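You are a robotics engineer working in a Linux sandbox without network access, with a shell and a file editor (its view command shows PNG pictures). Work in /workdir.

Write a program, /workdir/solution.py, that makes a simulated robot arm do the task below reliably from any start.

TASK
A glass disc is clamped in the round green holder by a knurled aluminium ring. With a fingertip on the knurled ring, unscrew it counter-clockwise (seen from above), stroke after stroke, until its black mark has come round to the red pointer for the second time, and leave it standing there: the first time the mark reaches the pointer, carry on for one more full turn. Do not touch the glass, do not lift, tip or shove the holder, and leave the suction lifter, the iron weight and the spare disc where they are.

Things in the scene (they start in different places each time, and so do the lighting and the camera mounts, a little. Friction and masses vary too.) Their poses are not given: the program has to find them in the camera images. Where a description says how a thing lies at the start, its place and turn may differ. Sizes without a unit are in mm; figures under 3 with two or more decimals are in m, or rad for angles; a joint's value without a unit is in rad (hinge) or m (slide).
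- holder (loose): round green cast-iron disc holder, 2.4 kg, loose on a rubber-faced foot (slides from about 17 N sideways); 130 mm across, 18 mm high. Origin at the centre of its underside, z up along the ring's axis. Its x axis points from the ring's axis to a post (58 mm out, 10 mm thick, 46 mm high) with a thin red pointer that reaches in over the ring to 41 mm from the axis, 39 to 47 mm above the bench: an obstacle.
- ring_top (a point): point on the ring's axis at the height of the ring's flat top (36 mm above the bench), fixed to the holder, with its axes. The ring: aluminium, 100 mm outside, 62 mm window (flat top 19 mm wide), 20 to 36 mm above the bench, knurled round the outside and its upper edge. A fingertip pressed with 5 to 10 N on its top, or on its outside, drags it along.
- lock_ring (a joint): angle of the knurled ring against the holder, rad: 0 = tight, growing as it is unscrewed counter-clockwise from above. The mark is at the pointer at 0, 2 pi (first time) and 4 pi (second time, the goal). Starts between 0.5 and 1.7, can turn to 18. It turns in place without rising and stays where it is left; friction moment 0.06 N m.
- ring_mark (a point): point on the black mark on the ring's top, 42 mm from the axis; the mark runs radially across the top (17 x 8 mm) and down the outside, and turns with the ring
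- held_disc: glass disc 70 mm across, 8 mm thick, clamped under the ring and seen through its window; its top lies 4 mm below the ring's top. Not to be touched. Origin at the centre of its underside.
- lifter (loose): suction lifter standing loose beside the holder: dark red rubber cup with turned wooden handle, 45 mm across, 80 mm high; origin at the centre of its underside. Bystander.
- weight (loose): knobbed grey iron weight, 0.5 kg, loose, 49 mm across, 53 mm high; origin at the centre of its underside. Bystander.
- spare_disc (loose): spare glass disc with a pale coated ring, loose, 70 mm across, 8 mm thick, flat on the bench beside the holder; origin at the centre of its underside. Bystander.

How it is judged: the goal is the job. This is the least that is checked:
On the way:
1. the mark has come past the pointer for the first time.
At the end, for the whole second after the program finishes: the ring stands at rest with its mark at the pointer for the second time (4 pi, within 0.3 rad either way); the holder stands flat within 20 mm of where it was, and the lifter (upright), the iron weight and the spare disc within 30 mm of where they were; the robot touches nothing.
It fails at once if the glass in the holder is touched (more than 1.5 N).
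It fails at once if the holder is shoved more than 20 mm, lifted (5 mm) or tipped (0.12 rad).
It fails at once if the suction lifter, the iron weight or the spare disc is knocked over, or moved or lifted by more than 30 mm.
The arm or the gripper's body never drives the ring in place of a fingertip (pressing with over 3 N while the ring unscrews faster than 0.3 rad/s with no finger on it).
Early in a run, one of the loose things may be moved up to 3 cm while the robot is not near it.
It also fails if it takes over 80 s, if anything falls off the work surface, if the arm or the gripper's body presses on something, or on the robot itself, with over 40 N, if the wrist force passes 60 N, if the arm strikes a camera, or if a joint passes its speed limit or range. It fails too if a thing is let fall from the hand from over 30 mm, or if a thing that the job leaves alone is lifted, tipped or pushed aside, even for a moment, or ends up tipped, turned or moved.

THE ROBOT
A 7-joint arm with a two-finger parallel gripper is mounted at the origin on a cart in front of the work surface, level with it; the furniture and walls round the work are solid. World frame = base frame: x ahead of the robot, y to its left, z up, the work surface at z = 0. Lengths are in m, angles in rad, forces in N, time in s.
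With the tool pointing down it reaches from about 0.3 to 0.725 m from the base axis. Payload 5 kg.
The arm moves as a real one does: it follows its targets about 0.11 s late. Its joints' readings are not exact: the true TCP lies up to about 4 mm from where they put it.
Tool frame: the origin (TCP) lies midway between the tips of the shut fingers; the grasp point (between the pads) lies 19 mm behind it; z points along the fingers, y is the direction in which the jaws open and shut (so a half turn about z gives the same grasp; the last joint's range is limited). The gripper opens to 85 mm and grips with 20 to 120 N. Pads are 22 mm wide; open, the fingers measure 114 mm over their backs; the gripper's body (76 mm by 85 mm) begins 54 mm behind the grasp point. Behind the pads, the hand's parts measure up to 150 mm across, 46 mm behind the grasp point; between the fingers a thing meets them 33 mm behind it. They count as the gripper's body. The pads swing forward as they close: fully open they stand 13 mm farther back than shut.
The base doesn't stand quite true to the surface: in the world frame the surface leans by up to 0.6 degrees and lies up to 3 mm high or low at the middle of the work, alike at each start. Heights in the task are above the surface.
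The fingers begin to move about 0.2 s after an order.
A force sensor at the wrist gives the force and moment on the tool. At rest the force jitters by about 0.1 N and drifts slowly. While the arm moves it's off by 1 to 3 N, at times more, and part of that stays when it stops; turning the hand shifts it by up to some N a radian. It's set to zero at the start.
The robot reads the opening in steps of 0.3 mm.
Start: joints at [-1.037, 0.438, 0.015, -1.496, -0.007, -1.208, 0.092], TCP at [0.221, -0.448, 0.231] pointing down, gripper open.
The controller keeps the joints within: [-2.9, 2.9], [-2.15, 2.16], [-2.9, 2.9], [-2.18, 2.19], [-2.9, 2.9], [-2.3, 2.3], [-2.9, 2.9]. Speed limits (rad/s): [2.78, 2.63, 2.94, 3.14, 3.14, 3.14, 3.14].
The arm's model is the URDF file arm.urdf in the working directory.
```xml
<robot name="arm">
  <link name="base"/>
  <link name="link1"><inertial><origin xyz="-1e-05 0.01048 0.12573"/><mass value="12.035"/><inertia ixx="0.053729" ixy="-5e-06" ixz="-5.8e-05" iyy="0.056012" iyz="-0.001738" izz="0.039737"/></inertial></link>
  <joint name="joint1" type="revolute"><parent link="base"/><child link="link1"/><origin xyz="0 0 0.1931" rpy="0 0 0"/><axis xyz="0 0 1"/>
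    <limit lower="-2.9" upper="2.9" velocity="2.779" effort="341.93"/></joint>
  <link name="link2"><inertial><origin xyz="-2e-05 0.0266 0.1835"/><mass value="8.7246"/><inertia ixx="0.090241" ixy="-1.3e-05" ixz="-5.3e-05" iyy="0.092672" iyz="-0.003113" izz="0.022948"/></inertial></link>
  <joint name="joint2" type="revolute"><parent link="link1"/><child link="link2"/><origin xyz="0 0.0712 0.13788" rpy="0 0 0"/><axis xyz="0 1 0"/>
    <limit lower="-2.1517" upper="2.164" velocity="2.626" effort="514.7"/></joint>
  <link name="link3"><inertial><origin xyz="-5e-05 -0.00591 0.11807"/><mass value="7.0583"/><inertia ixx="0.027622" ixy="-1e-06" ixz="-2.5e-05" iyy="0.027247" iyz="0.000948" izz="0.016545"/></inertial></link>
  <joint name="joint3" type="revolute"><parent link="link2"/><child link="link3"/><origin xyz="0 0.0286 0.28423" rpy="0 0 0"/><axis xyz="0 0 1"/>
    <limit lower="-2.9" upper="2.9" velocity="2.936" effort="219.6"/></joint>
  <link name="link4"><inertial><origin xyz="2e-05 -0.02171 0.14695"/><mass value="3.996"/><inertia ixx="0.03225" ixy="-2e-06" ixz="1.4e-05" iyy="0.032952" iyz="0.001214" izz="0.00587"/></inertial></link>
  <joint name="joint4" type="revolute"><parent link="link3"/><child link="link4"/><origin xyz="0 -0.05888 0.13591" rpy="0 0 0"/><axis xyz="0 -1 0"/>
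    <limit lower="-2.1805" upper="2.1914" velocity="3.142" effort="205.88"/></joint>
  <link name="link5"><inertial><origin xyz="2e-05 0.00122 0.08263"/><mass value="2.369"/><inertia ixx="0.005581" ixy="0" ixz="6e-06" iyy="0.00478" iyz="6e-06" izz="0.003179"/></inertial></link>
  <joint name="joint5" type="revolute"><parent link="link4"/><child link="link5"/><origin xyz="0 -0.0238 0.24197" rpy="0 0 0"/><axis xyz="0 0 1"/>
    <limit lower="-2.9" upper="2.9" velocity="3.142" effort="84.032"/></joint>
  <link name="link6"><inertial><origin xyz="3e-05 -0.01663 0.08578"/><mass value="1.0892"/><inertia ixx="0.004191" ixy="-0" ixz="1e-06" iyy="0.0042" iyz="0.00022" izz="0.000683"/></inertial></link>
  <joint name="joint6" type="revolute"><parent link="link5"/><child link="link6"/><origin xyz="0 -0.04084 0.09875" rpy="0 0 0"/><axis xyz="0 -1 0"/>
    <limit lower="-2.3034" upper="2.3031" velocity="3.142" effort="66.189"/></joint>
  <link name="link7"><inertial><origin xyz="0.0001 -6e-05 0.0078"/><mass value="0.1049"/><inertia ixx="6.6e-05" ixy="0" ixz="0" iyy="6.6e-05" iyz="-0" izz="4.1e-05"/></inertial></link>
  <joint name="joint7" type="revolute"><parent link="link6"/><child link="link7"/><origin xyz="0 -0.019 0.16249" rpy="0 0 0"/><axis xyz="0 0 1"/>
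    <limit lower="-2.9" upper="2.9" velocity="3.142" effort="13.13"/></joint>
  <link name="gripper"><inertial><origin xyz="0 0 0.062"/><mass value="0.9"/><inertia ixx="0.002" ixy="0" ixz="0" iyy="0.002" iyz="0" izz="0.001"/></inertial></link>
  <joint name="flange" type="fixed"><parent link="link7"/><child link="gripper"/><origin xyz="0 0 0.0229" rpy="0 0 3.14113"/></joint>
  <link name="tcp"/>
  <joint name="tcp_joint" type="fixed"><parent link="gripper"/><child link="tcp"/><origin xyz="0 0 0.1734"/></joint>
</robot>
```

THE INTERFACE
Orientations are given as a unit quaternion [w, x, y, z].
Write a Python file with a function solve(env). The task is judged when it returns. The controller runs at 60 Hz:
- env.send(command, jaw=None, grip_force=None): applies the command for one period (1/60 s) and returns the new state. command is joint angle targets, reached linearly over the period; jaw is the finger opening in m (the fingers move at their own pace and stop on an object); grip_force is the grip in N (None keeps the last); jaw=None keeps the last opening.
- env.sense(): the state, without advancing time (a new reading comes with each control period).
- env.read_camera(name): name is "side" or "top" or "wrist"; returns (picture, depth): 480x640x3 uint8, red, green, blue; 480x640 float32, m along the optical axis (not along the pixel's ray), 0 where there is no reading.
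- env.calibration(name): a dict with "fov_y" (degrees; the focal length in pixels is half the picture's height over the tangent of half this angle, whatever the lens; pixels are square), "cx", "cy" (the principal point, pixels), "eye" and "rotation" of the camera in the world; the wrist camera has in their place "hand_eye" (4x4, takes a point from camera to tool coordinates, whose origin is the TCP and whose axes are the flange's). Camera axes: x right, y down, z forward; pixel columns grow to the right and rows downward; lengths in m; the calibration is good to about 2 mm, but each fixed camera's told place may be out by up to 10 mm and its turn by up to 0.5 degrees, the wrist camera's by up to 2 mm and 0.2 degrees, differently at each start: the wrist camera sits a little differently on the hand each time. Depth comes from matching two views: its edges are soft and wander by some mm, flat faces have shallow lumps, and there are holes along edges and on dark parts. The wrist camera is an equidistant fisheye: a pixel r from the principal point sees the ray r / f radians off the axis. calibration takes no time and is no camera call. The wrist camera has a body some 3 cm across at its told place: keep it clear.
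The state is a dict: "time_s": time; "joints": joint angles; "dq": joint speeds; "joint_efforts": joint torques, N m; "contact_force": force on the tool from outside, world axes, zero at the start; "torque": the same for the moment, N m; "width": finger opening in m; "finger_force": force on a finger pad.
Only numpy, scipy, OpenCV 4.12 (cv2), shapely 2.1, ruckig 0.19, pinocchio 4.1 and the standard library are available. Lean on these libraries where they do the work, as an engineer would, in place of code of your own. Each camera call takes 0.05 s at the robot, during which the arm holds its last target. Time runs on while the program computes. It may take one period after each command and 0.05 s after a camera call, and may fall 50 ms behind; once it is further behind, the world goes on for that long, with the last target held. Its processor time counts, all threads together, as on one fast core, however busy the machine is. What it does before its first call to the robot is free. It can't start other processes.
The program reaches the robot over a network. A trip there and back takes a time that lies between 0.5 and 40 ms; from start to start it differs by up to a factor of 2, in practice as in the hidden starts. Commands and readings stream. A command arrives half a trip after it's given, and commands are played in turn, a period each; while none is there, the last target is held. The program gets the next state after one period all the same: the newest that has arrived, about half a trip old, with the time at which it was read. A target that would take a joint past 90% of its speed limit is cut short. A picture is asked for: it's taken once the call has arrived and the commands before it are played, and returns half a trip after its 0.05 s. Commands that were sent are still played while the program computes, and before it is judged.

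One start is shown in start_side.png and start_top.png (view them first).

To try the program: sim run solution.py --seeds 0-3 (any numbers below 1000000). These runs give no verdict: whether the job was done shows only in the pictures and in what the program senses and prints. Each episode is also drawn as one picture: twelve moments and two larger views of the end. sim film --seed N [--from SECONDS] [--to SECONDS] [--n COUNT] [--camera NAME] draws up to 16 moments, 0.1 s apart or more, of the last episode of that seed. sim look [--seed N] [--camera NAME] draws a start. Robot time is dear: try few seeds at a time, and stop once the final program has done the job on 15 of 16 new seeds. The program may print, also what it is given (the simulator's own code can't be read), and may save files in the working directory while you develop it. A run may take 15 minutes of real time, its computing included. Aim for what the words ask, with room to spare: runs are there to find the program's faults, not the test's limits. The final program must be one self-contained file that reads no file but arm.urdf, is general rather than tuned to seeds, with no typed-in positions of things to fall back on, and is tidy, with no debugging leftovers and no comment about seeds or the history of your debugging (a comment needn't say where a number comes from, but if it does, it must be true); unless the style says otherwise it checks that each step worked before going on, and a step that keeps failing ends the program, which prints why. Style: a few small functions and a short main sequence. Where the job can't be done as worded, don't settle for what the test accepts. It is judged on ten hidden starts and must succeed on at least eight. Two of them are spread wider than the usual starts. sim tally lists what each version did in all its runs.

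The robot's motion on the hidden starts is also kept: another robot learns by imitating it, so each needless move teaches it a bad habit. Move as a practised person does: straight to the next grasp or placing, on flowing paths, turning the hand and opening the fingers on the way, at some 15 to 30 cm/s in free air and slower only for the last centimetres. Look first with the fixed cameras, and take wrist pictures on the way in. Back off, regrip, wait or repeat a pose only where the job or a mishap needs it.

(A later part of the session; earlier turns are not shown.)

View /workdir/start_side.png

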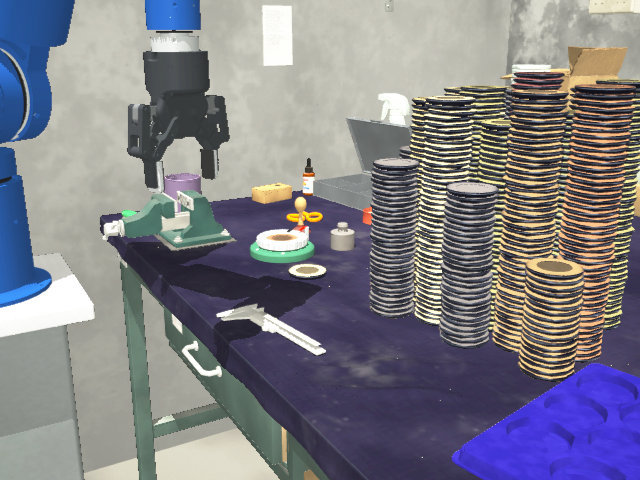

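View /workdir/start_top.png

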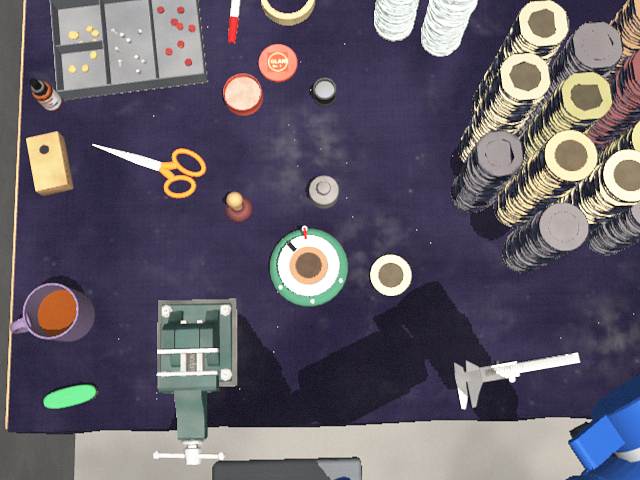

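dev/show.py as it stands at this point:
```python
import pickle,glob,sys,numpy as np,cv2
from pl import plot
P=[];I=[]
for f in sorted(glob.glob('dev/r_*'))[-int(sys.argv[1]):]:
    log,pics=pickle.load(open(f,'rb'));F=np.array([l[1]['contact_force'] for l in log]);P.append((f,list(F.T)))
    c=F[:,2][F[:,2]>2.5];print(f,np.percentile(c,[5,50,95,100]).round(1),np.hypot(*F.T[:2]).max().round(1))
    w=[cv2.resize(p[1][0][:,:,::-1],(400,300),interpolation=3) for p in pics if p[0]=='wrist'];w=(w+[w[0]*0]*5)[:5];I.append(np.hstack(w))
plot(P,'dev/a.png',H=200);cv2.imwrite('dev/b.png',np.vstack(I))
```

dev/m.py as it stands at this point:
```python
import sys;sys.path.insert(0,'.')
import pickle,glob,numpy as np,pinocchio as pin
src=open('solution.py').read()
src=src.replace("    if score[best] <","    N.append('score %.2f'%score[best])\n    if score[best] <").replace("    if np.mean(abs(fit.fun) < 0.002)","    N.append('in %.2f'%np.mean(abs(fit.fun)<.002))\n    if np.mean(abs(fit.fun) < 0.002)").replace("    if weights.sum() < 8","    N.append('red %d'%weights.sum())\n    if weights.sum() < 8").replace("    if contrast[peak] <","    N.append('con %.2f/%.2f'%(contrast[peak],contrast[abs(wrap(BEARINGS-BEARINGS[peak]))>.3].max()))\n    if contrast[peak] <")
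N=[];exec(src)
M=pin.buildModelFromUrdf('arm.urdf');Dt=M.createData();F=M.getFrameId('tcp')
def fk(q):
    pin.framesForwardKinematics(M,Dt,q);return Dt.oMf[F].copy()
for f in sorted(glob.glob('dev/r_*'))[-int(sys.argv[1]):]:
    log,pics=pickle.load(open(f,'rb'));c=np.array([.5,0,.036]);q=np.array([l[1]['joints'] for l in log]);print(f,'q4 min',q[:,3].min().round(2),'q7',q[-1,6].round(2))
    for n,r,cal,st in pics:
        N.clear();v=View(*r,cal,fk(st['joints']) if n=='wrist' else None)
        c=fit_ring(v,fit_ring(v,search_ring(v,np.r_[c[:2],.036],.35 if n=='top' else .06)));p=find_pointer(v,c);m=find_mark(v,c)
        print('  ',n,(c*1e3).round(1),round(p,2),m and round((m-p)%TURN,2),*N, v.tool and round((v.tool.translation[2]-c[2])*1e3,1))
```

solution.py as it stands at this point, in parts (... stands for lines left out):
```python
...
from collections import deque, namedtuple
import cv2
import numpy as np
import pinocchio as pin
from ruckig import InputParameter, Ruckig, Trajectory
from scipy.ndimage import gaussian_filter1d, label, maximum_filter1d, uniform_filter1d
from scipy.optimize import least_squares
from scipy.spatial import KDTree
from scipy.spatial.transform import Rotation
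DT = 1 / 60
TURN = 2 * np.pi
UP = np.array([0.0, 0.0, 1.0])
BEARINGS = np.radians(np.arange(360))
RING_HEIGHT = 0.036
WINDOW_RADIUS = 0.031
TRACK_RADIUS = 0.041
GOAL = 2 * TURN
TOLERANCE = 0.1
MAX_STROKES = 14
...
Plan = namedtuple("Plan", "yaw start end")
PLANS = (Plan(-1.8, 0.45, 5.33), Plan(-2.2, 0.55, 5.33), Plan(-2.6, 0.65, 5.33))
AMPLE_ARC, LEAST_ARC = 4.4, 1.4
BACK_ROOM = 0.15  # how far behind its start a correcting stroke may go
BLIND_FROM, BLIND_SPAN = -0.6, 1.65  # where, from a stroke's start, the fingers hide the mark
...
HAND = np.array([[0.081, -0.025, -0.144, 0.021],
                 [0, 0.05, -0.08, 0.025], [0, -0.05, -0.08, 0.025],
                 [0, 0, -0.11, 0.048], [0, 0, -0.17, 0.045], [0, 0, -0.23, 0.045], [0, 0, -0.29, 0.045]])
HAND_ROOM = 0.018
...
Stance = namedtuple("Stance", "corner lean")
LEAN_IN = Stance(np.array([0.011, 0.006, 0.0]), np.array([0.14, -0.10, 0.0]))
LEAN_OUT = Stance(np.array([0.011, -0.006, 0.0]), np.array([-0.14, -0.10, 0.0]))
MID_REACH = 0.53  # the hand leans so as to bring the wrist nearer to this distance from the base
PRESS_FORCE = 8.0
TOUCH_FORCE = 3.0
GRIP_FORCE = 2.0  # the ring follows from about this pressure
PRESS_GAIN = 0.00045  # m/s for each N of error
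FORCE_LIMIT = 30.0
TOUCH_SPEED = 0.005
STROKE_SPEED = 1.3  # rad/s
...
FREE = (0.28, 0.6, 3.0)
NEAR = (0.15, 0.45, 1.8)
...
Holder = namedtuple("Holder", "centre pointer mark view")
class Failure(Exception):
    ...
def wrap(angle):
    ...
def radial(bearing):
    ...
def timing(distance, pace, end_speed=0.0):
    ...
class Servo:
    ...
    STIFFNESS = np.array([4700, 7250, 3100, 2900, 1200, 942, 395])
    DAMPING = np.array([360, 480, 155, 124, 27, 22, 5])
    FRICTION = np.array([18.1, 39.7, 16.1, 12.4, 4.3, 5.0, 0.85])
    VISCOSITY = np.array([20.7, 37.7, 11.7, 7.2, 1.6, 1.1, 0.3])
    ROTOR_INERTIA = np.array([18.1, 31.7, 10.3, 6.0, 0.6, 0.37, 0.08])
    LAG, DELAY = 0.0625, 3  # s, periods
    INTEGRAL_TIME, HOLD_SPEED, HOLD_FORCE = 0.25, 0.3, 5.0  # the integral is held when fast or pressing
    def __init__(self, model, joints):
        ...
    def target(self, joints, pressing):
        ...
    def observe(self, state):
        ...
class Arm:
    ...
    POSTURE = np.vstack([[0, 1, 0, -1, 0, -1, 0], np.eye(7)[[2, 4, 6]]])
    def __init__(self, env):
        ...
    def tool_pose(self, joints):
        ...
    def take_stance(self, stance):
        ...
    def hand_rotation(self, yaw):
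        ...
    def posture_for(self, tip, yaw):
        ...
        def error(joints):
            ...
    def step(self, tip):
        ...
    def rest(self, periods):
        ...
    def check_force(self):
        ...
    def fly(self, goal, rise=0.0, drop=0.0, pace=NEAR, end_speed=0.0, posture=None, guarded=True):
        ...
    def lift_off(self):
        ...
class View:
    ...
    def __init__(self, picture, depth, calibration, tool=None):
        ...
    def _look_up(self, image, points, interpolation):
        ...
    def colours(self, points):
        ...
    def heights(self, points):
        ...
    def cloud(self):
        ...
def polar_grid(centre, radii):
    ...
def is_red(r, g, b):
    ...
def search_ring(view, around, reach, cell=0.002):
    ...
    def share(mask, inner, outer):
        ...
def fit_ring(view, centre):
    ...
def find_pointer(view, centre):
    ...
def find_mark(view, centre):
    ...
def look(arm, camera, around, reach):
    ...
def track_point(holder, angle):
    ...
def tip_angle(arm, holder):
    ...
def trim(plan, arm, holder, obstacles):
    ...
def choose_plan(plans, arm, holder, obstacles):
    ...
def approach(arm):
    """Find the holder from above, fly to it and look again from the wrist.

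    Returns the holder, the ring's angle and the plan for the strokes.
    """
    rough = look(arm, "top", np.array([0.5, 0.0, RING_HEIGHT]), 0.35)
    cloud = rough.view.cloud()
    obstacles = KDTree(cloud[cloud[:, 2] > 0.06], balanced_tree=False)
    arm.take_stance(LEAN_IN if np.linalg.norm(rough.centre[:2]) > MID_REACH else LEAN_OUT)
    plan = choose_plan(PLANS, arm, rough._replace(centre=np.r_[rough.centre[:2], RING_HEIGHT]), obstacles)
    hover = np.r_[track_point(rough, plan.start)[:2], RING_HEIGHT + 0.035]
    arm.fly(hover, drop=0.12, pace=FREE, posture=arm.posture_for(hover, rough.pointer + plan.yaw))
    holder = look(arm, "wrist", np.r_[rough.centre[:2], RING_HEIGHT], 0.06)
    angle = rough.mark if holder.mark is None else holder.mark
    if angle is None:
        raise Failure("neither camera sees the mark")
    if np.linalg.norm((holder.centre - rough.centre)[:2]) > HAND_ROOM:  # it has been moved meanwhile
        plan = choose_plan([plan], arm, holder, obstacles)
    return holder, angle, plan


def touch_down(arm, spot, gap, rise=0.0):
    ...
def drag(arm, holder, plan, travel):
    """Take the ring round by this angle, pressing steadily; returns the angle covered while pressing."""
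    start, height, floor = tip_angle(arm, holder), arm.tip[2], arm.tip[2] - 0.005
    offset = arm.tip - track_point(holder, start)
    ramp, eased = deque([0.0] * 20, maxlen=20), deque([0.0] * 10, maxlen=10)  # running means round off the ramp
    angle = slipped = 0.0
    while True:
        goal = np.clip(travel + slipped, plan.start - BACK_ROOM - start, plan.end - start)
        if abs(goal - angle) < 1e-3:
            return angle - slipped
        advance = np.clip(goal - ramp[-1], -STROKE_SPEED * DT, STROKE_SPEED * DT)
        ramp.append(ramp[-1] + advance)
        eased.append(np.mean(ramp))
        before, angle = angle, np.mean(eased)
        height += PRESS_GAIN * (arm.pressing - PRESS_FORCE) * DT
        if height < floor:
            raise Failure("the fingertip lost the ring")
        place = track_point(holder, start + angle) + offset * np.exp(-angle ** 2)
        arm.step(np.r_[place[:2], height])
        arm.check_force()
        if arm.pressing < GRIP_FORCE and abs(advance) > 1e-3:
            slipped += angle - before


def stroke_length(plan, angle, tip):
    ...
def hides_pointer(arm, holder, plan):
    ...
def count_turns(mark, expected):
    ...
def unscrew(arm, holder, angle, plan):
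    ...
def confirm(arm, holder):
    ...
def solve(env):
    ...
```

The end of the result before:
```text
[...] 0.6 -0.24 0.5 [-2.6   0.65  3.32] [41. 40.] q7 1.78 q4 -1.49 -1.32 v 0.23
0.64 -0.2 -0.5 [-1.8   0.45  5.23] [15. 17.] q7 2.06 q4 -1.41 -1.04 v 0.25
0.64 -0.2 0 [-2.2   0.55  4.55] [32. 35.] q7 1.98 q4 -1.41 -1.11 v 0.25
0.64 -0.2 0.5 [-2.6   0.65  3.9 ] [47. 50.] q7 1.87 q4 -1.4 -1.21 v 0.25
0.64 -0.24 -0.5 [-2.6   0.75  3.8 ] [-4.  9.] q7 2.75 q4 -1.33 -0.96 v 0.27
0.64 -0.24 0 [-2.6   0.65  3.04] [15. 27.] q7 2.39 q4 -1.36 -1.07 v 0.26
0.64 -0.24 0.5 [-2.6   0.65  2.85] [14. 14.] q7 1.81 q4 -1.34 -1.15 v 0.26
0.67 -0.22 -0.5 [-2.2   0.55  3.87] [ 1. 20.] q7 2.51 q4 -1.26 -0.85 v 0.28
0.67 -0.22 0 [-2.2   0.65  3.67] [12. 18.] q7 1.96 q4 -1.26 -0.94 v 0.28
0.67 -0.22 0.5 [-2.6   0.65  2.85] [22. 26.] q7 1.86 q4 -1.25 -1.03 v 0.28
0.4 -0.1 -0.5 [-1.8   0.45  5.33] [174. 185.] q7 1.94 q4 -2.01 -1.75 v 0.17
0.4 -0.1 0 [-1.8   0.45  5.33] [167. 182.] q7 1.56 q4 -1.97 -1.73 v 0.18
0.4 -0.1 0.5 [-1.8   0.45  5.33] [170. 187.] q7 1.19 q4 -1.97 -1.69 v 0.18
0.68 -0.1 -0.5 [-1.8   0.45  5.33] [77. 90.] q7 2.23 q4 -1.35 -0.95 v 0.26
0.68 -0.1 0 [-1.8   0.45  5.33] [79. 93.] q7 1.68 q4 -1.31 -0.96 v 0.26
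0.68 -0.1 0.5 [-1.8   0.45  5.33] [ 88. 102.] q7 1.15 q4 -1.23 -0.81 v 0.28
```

```bash
cd /workdir; sed -i 's/drop=0.12, pace=FREE/drop=0.18, pace=FREE/' solution.py
cat solution.py dev/wrap.py > dev/logged.py; sim run dev/logged.py --seeds 119
(cat solution.py; echo "PLANS=(Plan(-2.6,.65,2.9),)"; cat dev/wrap.py) > dev/short.py; sim run dev/short.py --seeds 134
(cat solution.py; cat <<'E'
_look=look
def look(arm,camera,*a):
    h=_look(arm,camera,*a)
    return h._replace(centre=h.centre+[.012,-.028,0]) if camera=='top' else h
E
cat dev/wrap.py) > dev/shift.py; sim run dev/shift.py --seeds 136; python3 dev/show.py 3; python3 dev/m.py 3
```

View /workdir/dev/a.png

View /workdir/dev/b.png

```text
seed 119: ran (23.8 s, 0.06 s of it while the program computed)
  peaks (forces smoothed over 0.04 s; joint_speed as a share of its limit): {'wrist_N': 14.6, 'joint_speed': 0.24}
  printed:
    stroke of 4.48 rad: ring seen at 4.86 rad
    stroke of 4.40 rad: ring seen at 9.01 rad
    stroke of 3.76 rad: ring seen at 12.56 rad
    done: the mark stands +0.00 rad from the pointer
    dev/r_1799215243483.pkl
seed 119 drawn, picture: /workdir/pics/film_34_119.png
1 run
seed 134: ran (30.11 s, 0.06 s of it while the program computed)
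  peaks (forces smoothed over 0.04 s; joint_speed as a share of its limit): {'wrist_N': 12.84, 'joint_speed': 0.37}
  printed:
    stroke of 2.16 rad: ring seen at 2.83 rad
    stroke of 2.11 rad: ring seen at 4.86 rad
    stroke of 1.53 rad: ring seen at 6.24 rad
    stroke of 2.25 rad: ring seen at 8.34 rad
    stroke of 2.25 rad: ring seen at 10.50 rad
    stroke of 2.13 rad: ring seen at 12.50 rad
    done: the mark stands -0.07 rad from the pointer
    dev/r_1799215280247.pkl
seed 134 drawn, picture: /workdir/pics/film_35_134.png
1 run
seed 136: ran (20.67 s, 0.06 s of it while the program computed)
  peaks (forces smoothed over 0.04 s; joint_speed as a share of its limit): {'wrist_N': 12.44, 'joint_speed': 0.28}
  printed:
    stroke of 4.79 rad: ring seen at 6.03 rad
    stroke of 4.89 rad: ring seen at 10.74 rad
    stroke of 1.98 rad: ring seen at 12.62 rad
    done: the mark stands +0.06 rad from the pointer
    dev/r_1799215313419.pkl
seed 136 drawn, picture: /workdir/pics/film_36_136.png
1 run
dev/r_1799215243483.pkl [ 4.3  7.9 10.8 15.5] 6.0
dev/r_1799215280247.pkl [ 3.5  7.1 11.  13.8] 5.6
dev/r_1799215313419.pkl [ 5.3  7.8  9.7 12.8] 6.5
dev/r_1799215243483.pkl q4 min -1.53 q7 1.65
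   top [ 608.2 -199.9   36.5] -0.15 0.65 score 0.84 in 1.00 in 1.00 red 50 con 0.92/0.01 None
   wrist [ 608.1 -210.5   41.4] -0.11 0.65 score 0.63 in 1.00 in 1.00 red 60 con 1.95/0.01 32.0
   wrist [ 608.2 -210.7   41.4] -0.1 4.86 score 0.57 in 1.00 in 1.00 red 65 con 1.40/0.01 -0.7
   wrist [ 608.2 -210.7   41.4] -0.1 2.73 score 0.56 in 1.00 in 1.00 red 66 con 1.99/0.00 -0.6
   wrist [ 608.2 -210.7   41.4] -0.1 6.28 score 0.57 in 1.00 in 1.00 red 69 con 1.89/0.00 -0.7
   wrist [ 608.1 -210.6   41.4] -0.11 0.0 score 0.64 in 1.00 in 1.00 red 67 con 1.86/0.00 38.8
dev/r_1799215280247.pkl q4 min -1.55 q7 2.6
   top [ 620.2 -177.8   31.8] -0.09 0.82 score 0.86 in 1.00 in 1.00 red 46 con 0.81/0.00 None
   wrist [ 621.1 -168.9   39.6] -0.07 0.81 score 0.63 in 1.00 in 1.00 red 57 con 1.52/0.02 33.8
   wrist [ 621.1 -168.8   39.7] -0.07 2.83 score 0.55 in 1.00 in 1.00 red 59 con 1.43/0.03 1.0
   wrist [ 621.1 -168.8   39.6] -0.08 4.86 score 0.55 in 1.00 in 1.00 red 58 con 1.19/0.04 1.3
   wrist [ 621.1 -168.8   39.7] -0.08 6.24 score 0.55 in 1.00 in 1.00 red 59 con 1.25/0.02 1.2
   wrist [ 621.1 -168.8   39.7] -0.08 2.06 score 0.55 in 1.00 in 1.00 red 58 con 1.58/0.05 1.2
   wrist [ 621.1 -168.8   39.7] -0.08 4.22 score 0.55 in 1.00 in 1.00 red 58 con 1.12/0.04 1.2
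   wrist [ 621.1 -168.8   39.7] -0.08 6.21 score 0.55 in 1.00 in 1.00 red 60 con 1.25/0.01 1.1
   wrist [ 621.1 -168.9   39.6] -0.08 6.21 score 0.64 in 1.00 in 1.00 red 60 con 1.36/0.01 40.5
dev/r_1799215313419.pkl q4 min -1.86 q7 1.67
   top [441.3 -96.3  44.3] -0.15 1.36 score 0.87 in 1.00 in 1.00 red 36 con 1.02/0.00 None
   wrist [ 436.5 -112.2   37.5] -0.1 1.35 score 0.55 in 1.00 in 1.00 red 63 con 1.57/0.01 36.0
   wrist [ 436.4 -112.    37.6] -0.1 6.03 score 0.53 in 1.00 in 1.00 red 67 con 1.05/0.00 1.4
   wrist [ 436.5 -112.1   37.7] -0.1 4.45 score 0.54 in 1.00 in 1.00 red 66 con 0.69/0.01 1.4
   wrist [ 435.6 -111.4   37.8] -0.11 0.06 score 0.53 in 1.00 in 1.00 red 65 con 1.72/0.06 0.5
   wrist [ 435.7 -111.3   37.7] -0.12 0.06 score 0.60 in 1.00 in 1.00 red 61 con 1.78/0.01 40.2
```

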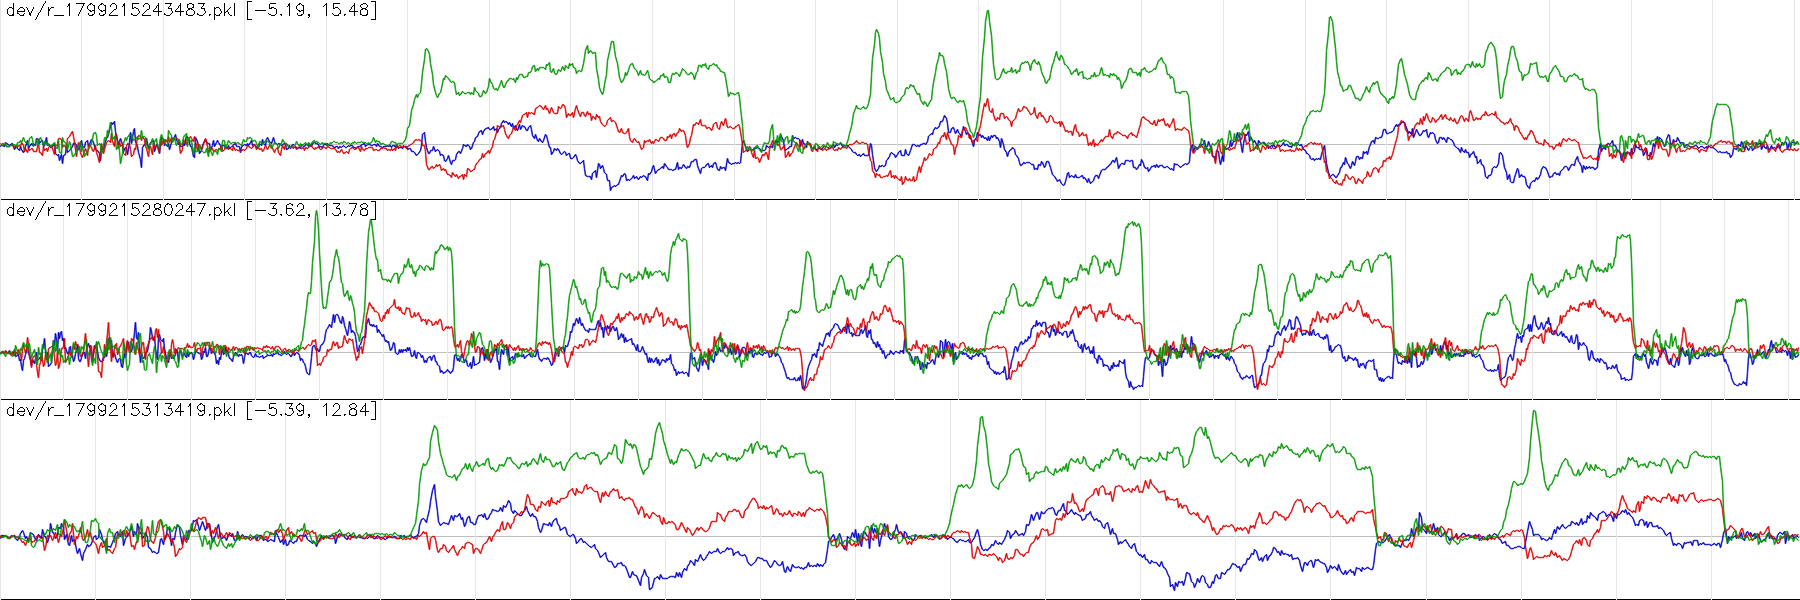

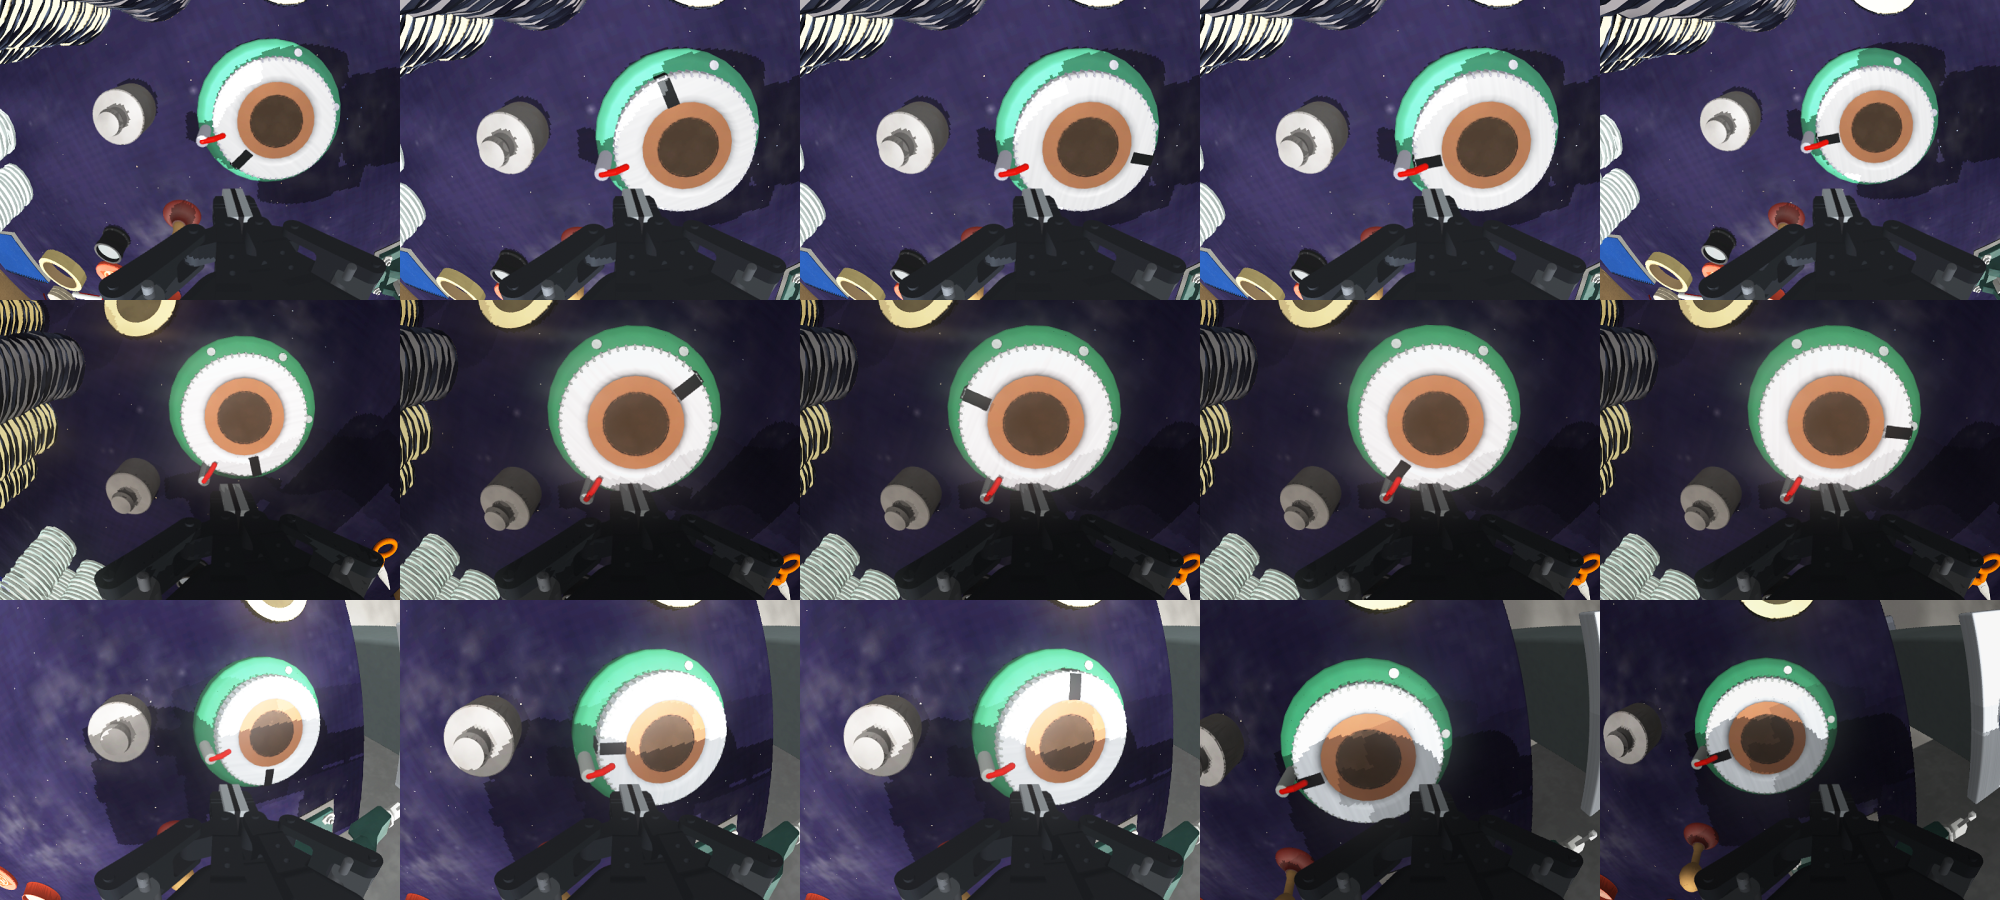

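```bash
cd /workdir; sed -i 's/^GRIP_FORCE = 2.0 .*/SLIP_FORCE = 2.0  # travel with less pressure than this is made up at the end of the stroke/; s/< GRIP_FORCE/< SLIP_FORCE/' solution.py; awk 'length>120' solution.py; grep -n "GRIP_FORCE\|STROKE_END\|LAST_VIEW\|seed" solution.py; sim run solution.py --seeds 2000-2007 | grep -v drawn
```

```text
seed 2000: ran (21.99 s, 0.07 s of it while the program computed)
  peaks (forces smoothed over 0.04 s; joint_speed as a share of its limit): {'wrist_N': 14.4, 'joint_speed': 0.24}
  printed:
    stroke of 4.75 rad: ring seen at 5.52 rad
    stroke of 4.89 rad: ring seen at 10.19 rad
    stroke of 2.55 rad: ring seen at 12.53 rad
    done: the mark stands -0.04 rad from the pointer
seed 2001: ran (21.75 s, 0.07 s of it while the program computed)
  peaks (forces smoothed over 0.04 s; joint_speed as a share of its limit): {'wrist_N': 13.03, 'joint_speed': 0.2}
  printed:
    stroke of 4.88 rad: ring seen at 5.78 rad
    stroke of 4.89 rad: ring seen at 10.46 rad
    stroke of 2.28 rad: ring seen at 12.54 rad
    done: the mark stands -0.03 rad from the pointer
seed 2002: ran (21.87 s, 0.07 s of it while the program computed)
  peaks (forces smoothed over 0.04 s; joint_speed as a share of its limit): {'wrist_N': 15.6, 'joint_speed': 0.25}
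  printed:
    stroke of 4.88 rad: ring seen at 5.71 rad
    stroke of 4.86 rad: ring seen at 10.37 rad
    stroke of 2.36 rad: ring seen at 12.59 rad
    done: the mark stands +0.02 rad from the pointer
seed 2003: ran (21.82 s, 0.07 s of it while the program computed)
  peaks (forces smoothed over 0.04 s; joint_speed as a share of its limit): {'wrist_N': 13.8, 'joint_speed': 0.19}
  printed:
    stroke of 4.88 rad: ring seen at 5.20 rad
    stroke of 4.89 rad: ring seen at 9.88 rad
    stroke of 2.85 rad: ring seen at 12.55 rad
    done: the mark stands -0.02 rad from the pointer
seed 2004: ran (21.48 s, 0.07 s of it while the program computed)
  peaks (forces smoothed over 0.04 s; joint_speed as a share of its limit): {'wrist_N': 14.22, 'joint_speed': 0.22}
  printed:
    stroke of 4.88 rad: ring seen at 5.58 rad
    stroke of 4.89 rad: ring seen at 10.27 rad
    stroke of 2.44 rad: ring seen at 12.65 rad
    done: the mark stands +0.08 rad from the pointer
seed 2005: ran (21.65 s, 0.07 s of it while the program computed)
  peaks (forces smoothed over 0.04 s; joint_speed as a share of its limit): {'wrist_N': 15.2, 'joint_speed': 0.22}
  printed:
    stroke of 4.88 rad: ring seen at 5.37 rad
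    stroke of 4.89 rad: ring seen at 9.99 rad
    stroke of 2.78 rad: ring seen at 12.61 rad
    done: the mark stands +0.05 rad from the pointer
seed 2006: ran (21.16 s, 0.08 s of it while the program computed)
  peaks (forces smoothed over 0.04 s; joint_speed as a share of its limit): {'wrist_N': 11.87, 'joint_speed': 0.25}
  printed:
    stroke of 4.57 rad: ring seen at 5.98 rad
    stroke of 4.89 rad: ring seen at 10.64 rad
    stroke of 2.12 rad: ring seen at 12.62 rad
    done: the mark stands +0.05 rad from the pointer
seed 2007: ran (21.02 s, 0.07 s of it while the program computed)
  peaks (forces smoothed over 0.04 s; joint_speed as a share of its limit): {'wrist_N': 14.39, 'joint_speed': 0.22}
  printed:
    stroke of 4.73 rad: ring seen at 5.95 rad
    stroke of 4.88 rad: ring seen at 10.55 rad
    stroke of 2.25 rad: ring seen at 12.62 rad
    done: the mark stands +0.06 rad from the pointer
8 run
```

```bash
cd /workdir; sim run solution.py --seeds 2008-2015 | grep -v drawn; sim tally | tail -8; python3 -c "
import cv2,glob,numpy as np
fs=sorted(glob.glob('pics/film_*_20[01]?.png'),key=lambda f:f[-8:]);im=[cv2.resize(cv2.imread(f)[675:,:600],(480,360),interpolation=3) for f in fs];print(len(im))
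cv2.imwrite('dev/a.png',np.vstack([np.hstack(im[i:i+4]) for i in range(0,16,4)]))
import shutil;shutil.copy(fs[9],'dev/b.png')"
```

View /workdir/dev/a.png

View /workdir/dev/b.png

```text
seed 2008: ran (21.81 s, 0.07 s of it while the program computed)
  peaks (forces smoothed over 0.04 s; joint_speed as a share of its limit): {'wrist_N': 13.52, 'joint_speed': 0.28}
  printed:
    stroke of 4.88 rad: ring seen at 5.79 rad
    stroke of 4.88 rad: ring seen at 10.42 rad
    stroke of 2.34 rad: ring seen at 12.55 rad
    done: the mark stands -0.02 rad from the pointer
seed 2009: ran (21.62 s, 0.06 s of it while the program computed)
  peaks (forces smoothed over 0.04 s; joint_speed as a share of its limit): {'wrist_N': 13.92, 'joint_speed': 0.27}
  printed:
    stroke of 4.88 rad: ring seen at 5.23 rad
    stroke of 4.88 rad: ring seen at 9.91 rad
    stroke of 2.82 rad: ring seen at 12.53 rad
    done: the mark stands -0.04 rad from the pointer
seed 2010: ran (21.37 s, 0.07 s of it while the program computed)
  peaks (forces smoothed over 0.04 s; joint_speed as a share of its limit): {'wrist_N': 13.94, 'joint_speed': 0.25}
  printed:
    stroke of 4.65 rad: ring seen at 6.01 rad
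    stroke of 4.89 rad: ring seen at 10.65 rad
    stroke of 2.10 rad: ring seen at 12.56 rad
    done: the mark stands -0.01 rad from the pointer
seed 2011: ran (21.17 s, 0.07 s of it while the program computed)
  peaks (forces smoothed over 0.04 s; joint_speed as a share of its limit): {'wrist_N': 13.7, 'joint_speed': 0.24}
  printed:
    stroke of 4.56 rad: ring seen at 5.93 rad
    stroke of 4.88 rad: ring seen at 10.53 rad
    stroke of 2.27 rad: ring seen at 12.64 rad
    done: the mark stands +0.08 rad from the pointer
seed 2012: ran (21.87 s, 0.06 s of it while the program computed)
  peaks (forces smoothed over 0.04 s; joint_speed as a share of its limit): {'wrist_N': 16.42, 'joint_speed': 0.28}
  printed:
    stroke of 4.79 rad: ring seen at 5.16 rad
    stroke of 4.88 rad: ring seen at 9.85 rad
    stroke of 2.87 rad: ring seen at 12.54 rad
    done: the mark stands -0.02 rad from the pointer
seed 2013: ran (21.57 s, 0.05 s of it while the program computed)
  peaks (forces smoothed over 0.04 s; joint_speed as a share of its limit): {'wrist_N': 14.68, 'joint_speed': 0.24}
  printed:
    stroke of 4.88 rad: ring seen at 5.83 rad
    stroke of 4.88 rad: ring seen at 10.43 rad
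    stroke of 2.35 rad: ring seen at 12.68 rad
    stroke of -0.12 rad: ring seen at 12.58 rad
    done: the mark stands +0.02 rad from the pointer
seed 2014: ran (20.97 s, 0.07 s of it while the program computed)
  peaks (forces smoothed over 0.04 s; joint_speed as a share of its limit): {'wrist_N': 14.51, 'joint_speed': 0.25}
  printed:
    stroke of 4.88 rad: ring seen at 5.56 rad
    stroke of 4.88 rad: ring seen at 10.20 rad
    stroke of 2.55 rad: ring seen at 12.61 rad
    done: the mark stands +0.04 rad from the pointer
seed 2015: ran (21.34 s, 0.07 s of it while the program computed)
  peaks (forces smoothed over 0.04 s; joint_speed as a share of its limit): {'wrist_N': 14.65, 'joint_speed': 0.19}
  printed:
    stroke of 4.49 rad: ring seen at 5.96 rad
    stroke of 4.77 rad: ring seen at 10.46 rad
    stroke of 2.32 rad: ring seen at 12.59 rad
    done: the mark stands +0.03 rad from the pointer
8 run
version 9, dev/logged.py: 3 runs, on seeds 0-2; peak wrist force 16 N, highest fall 0 mm, largest shift of a thing to be left alone 0 mm
version 10, dev/logged.py: 6 runs, on seeds 3-8; peak wrist force 16 N, highest fall 0 mm, largest shift of a thing to be left alone 0 mm
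version 11, solution.py: 4 runs, on seeds 111,119,121,143; peak wrist force 16 N, highest fall 0 mm, largest shift of a thing to be left alone 0 mm
version 12, dev/logged.py: 1 runs, on seeds 119; peak wrist force 1 N, highest fall 0 mm, largest shift of a thing to be left alone 0 mm
version 13, dev/logged.py: 1 runs, on seeds 119; peak wrist force 15 N, highest fall 0 mm, largest shift of a thing to be left alone 0 mm
version 14, dev/short.py: 1 runs, on seeds 134; peak wrist force 13 N, highest fall 0 mm, largest shift of a thing to be left alone 0 mm
version 15, dev/shift.py: 1 runs, on seeds 136; peak wrist force 12 N, highest fall 0 mm, largest shift of a thing to be left alone 0 mm
version 16, solution.py as it stands: 16 runs, on seeds 2000-2015; peak wrist force 16 N, highest fall 0 mm, largest shift of a thing to be left alone 0 mm
16
```

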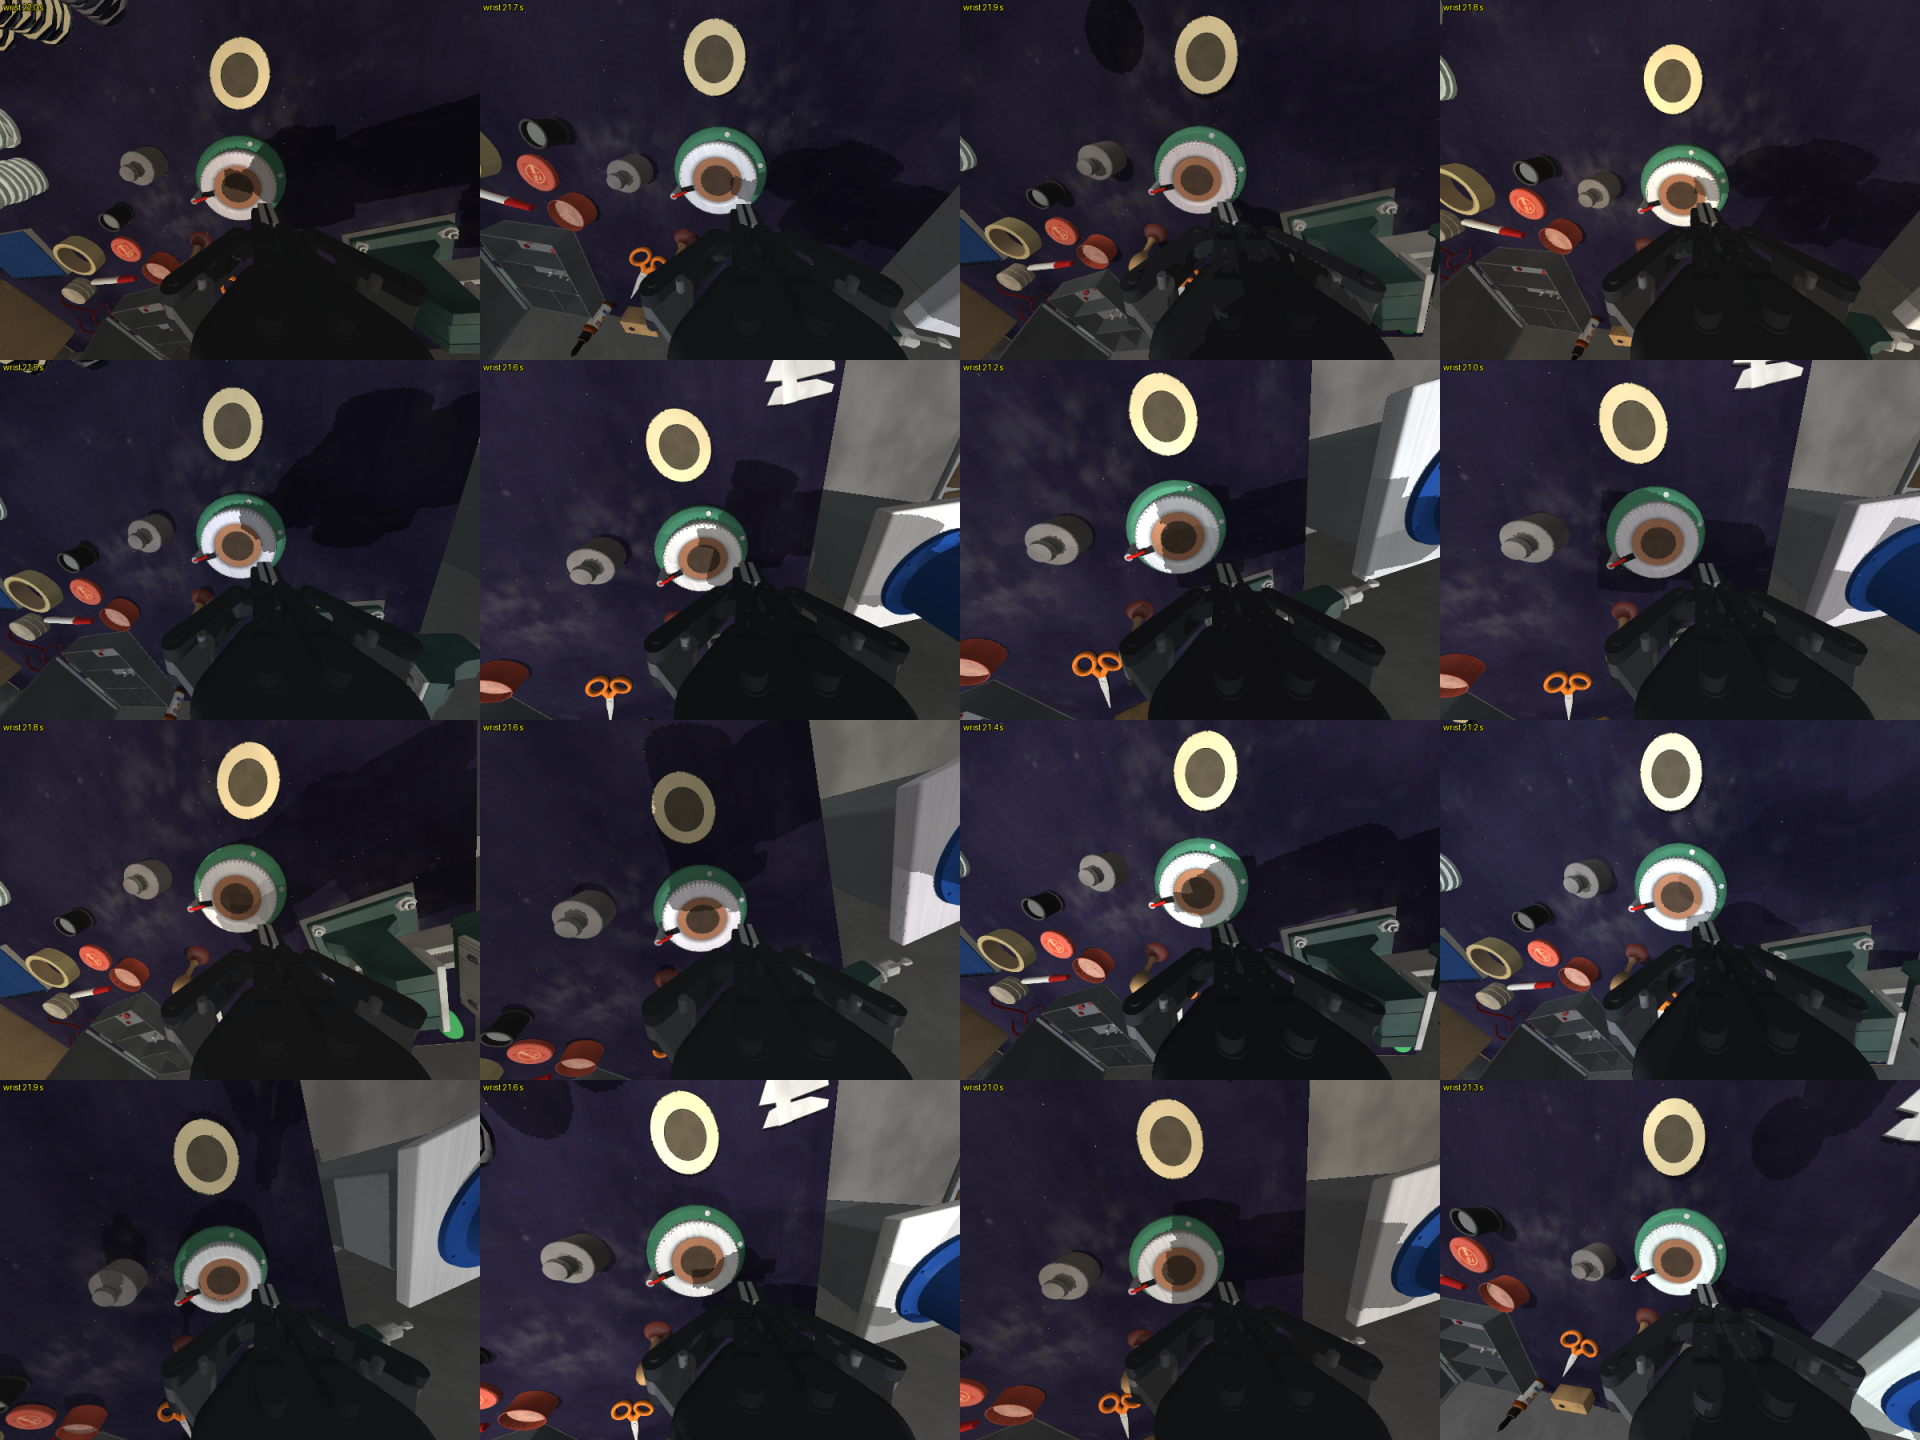

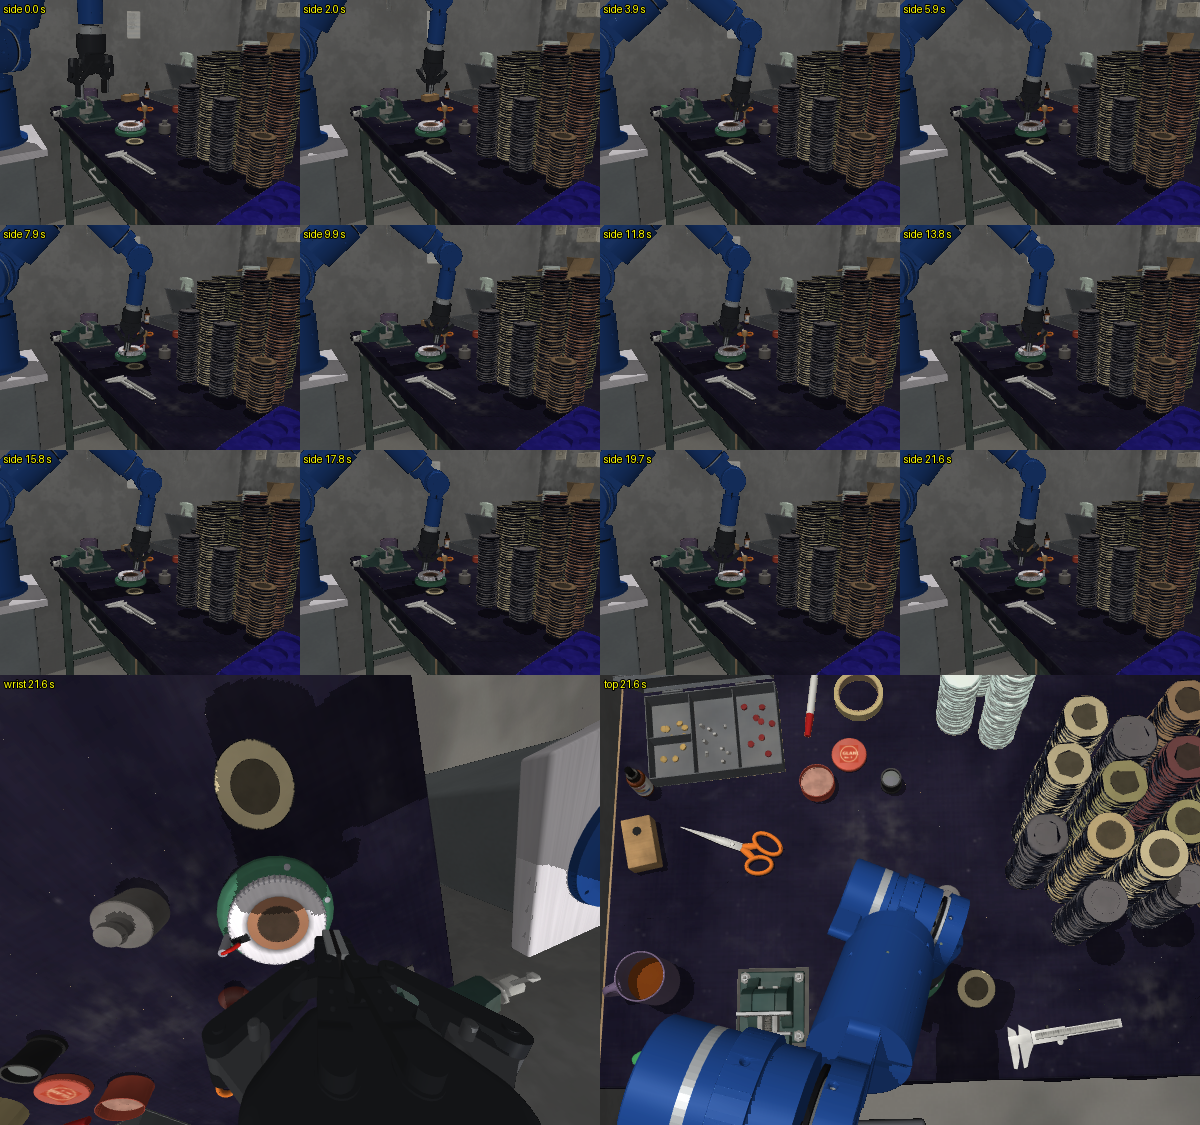

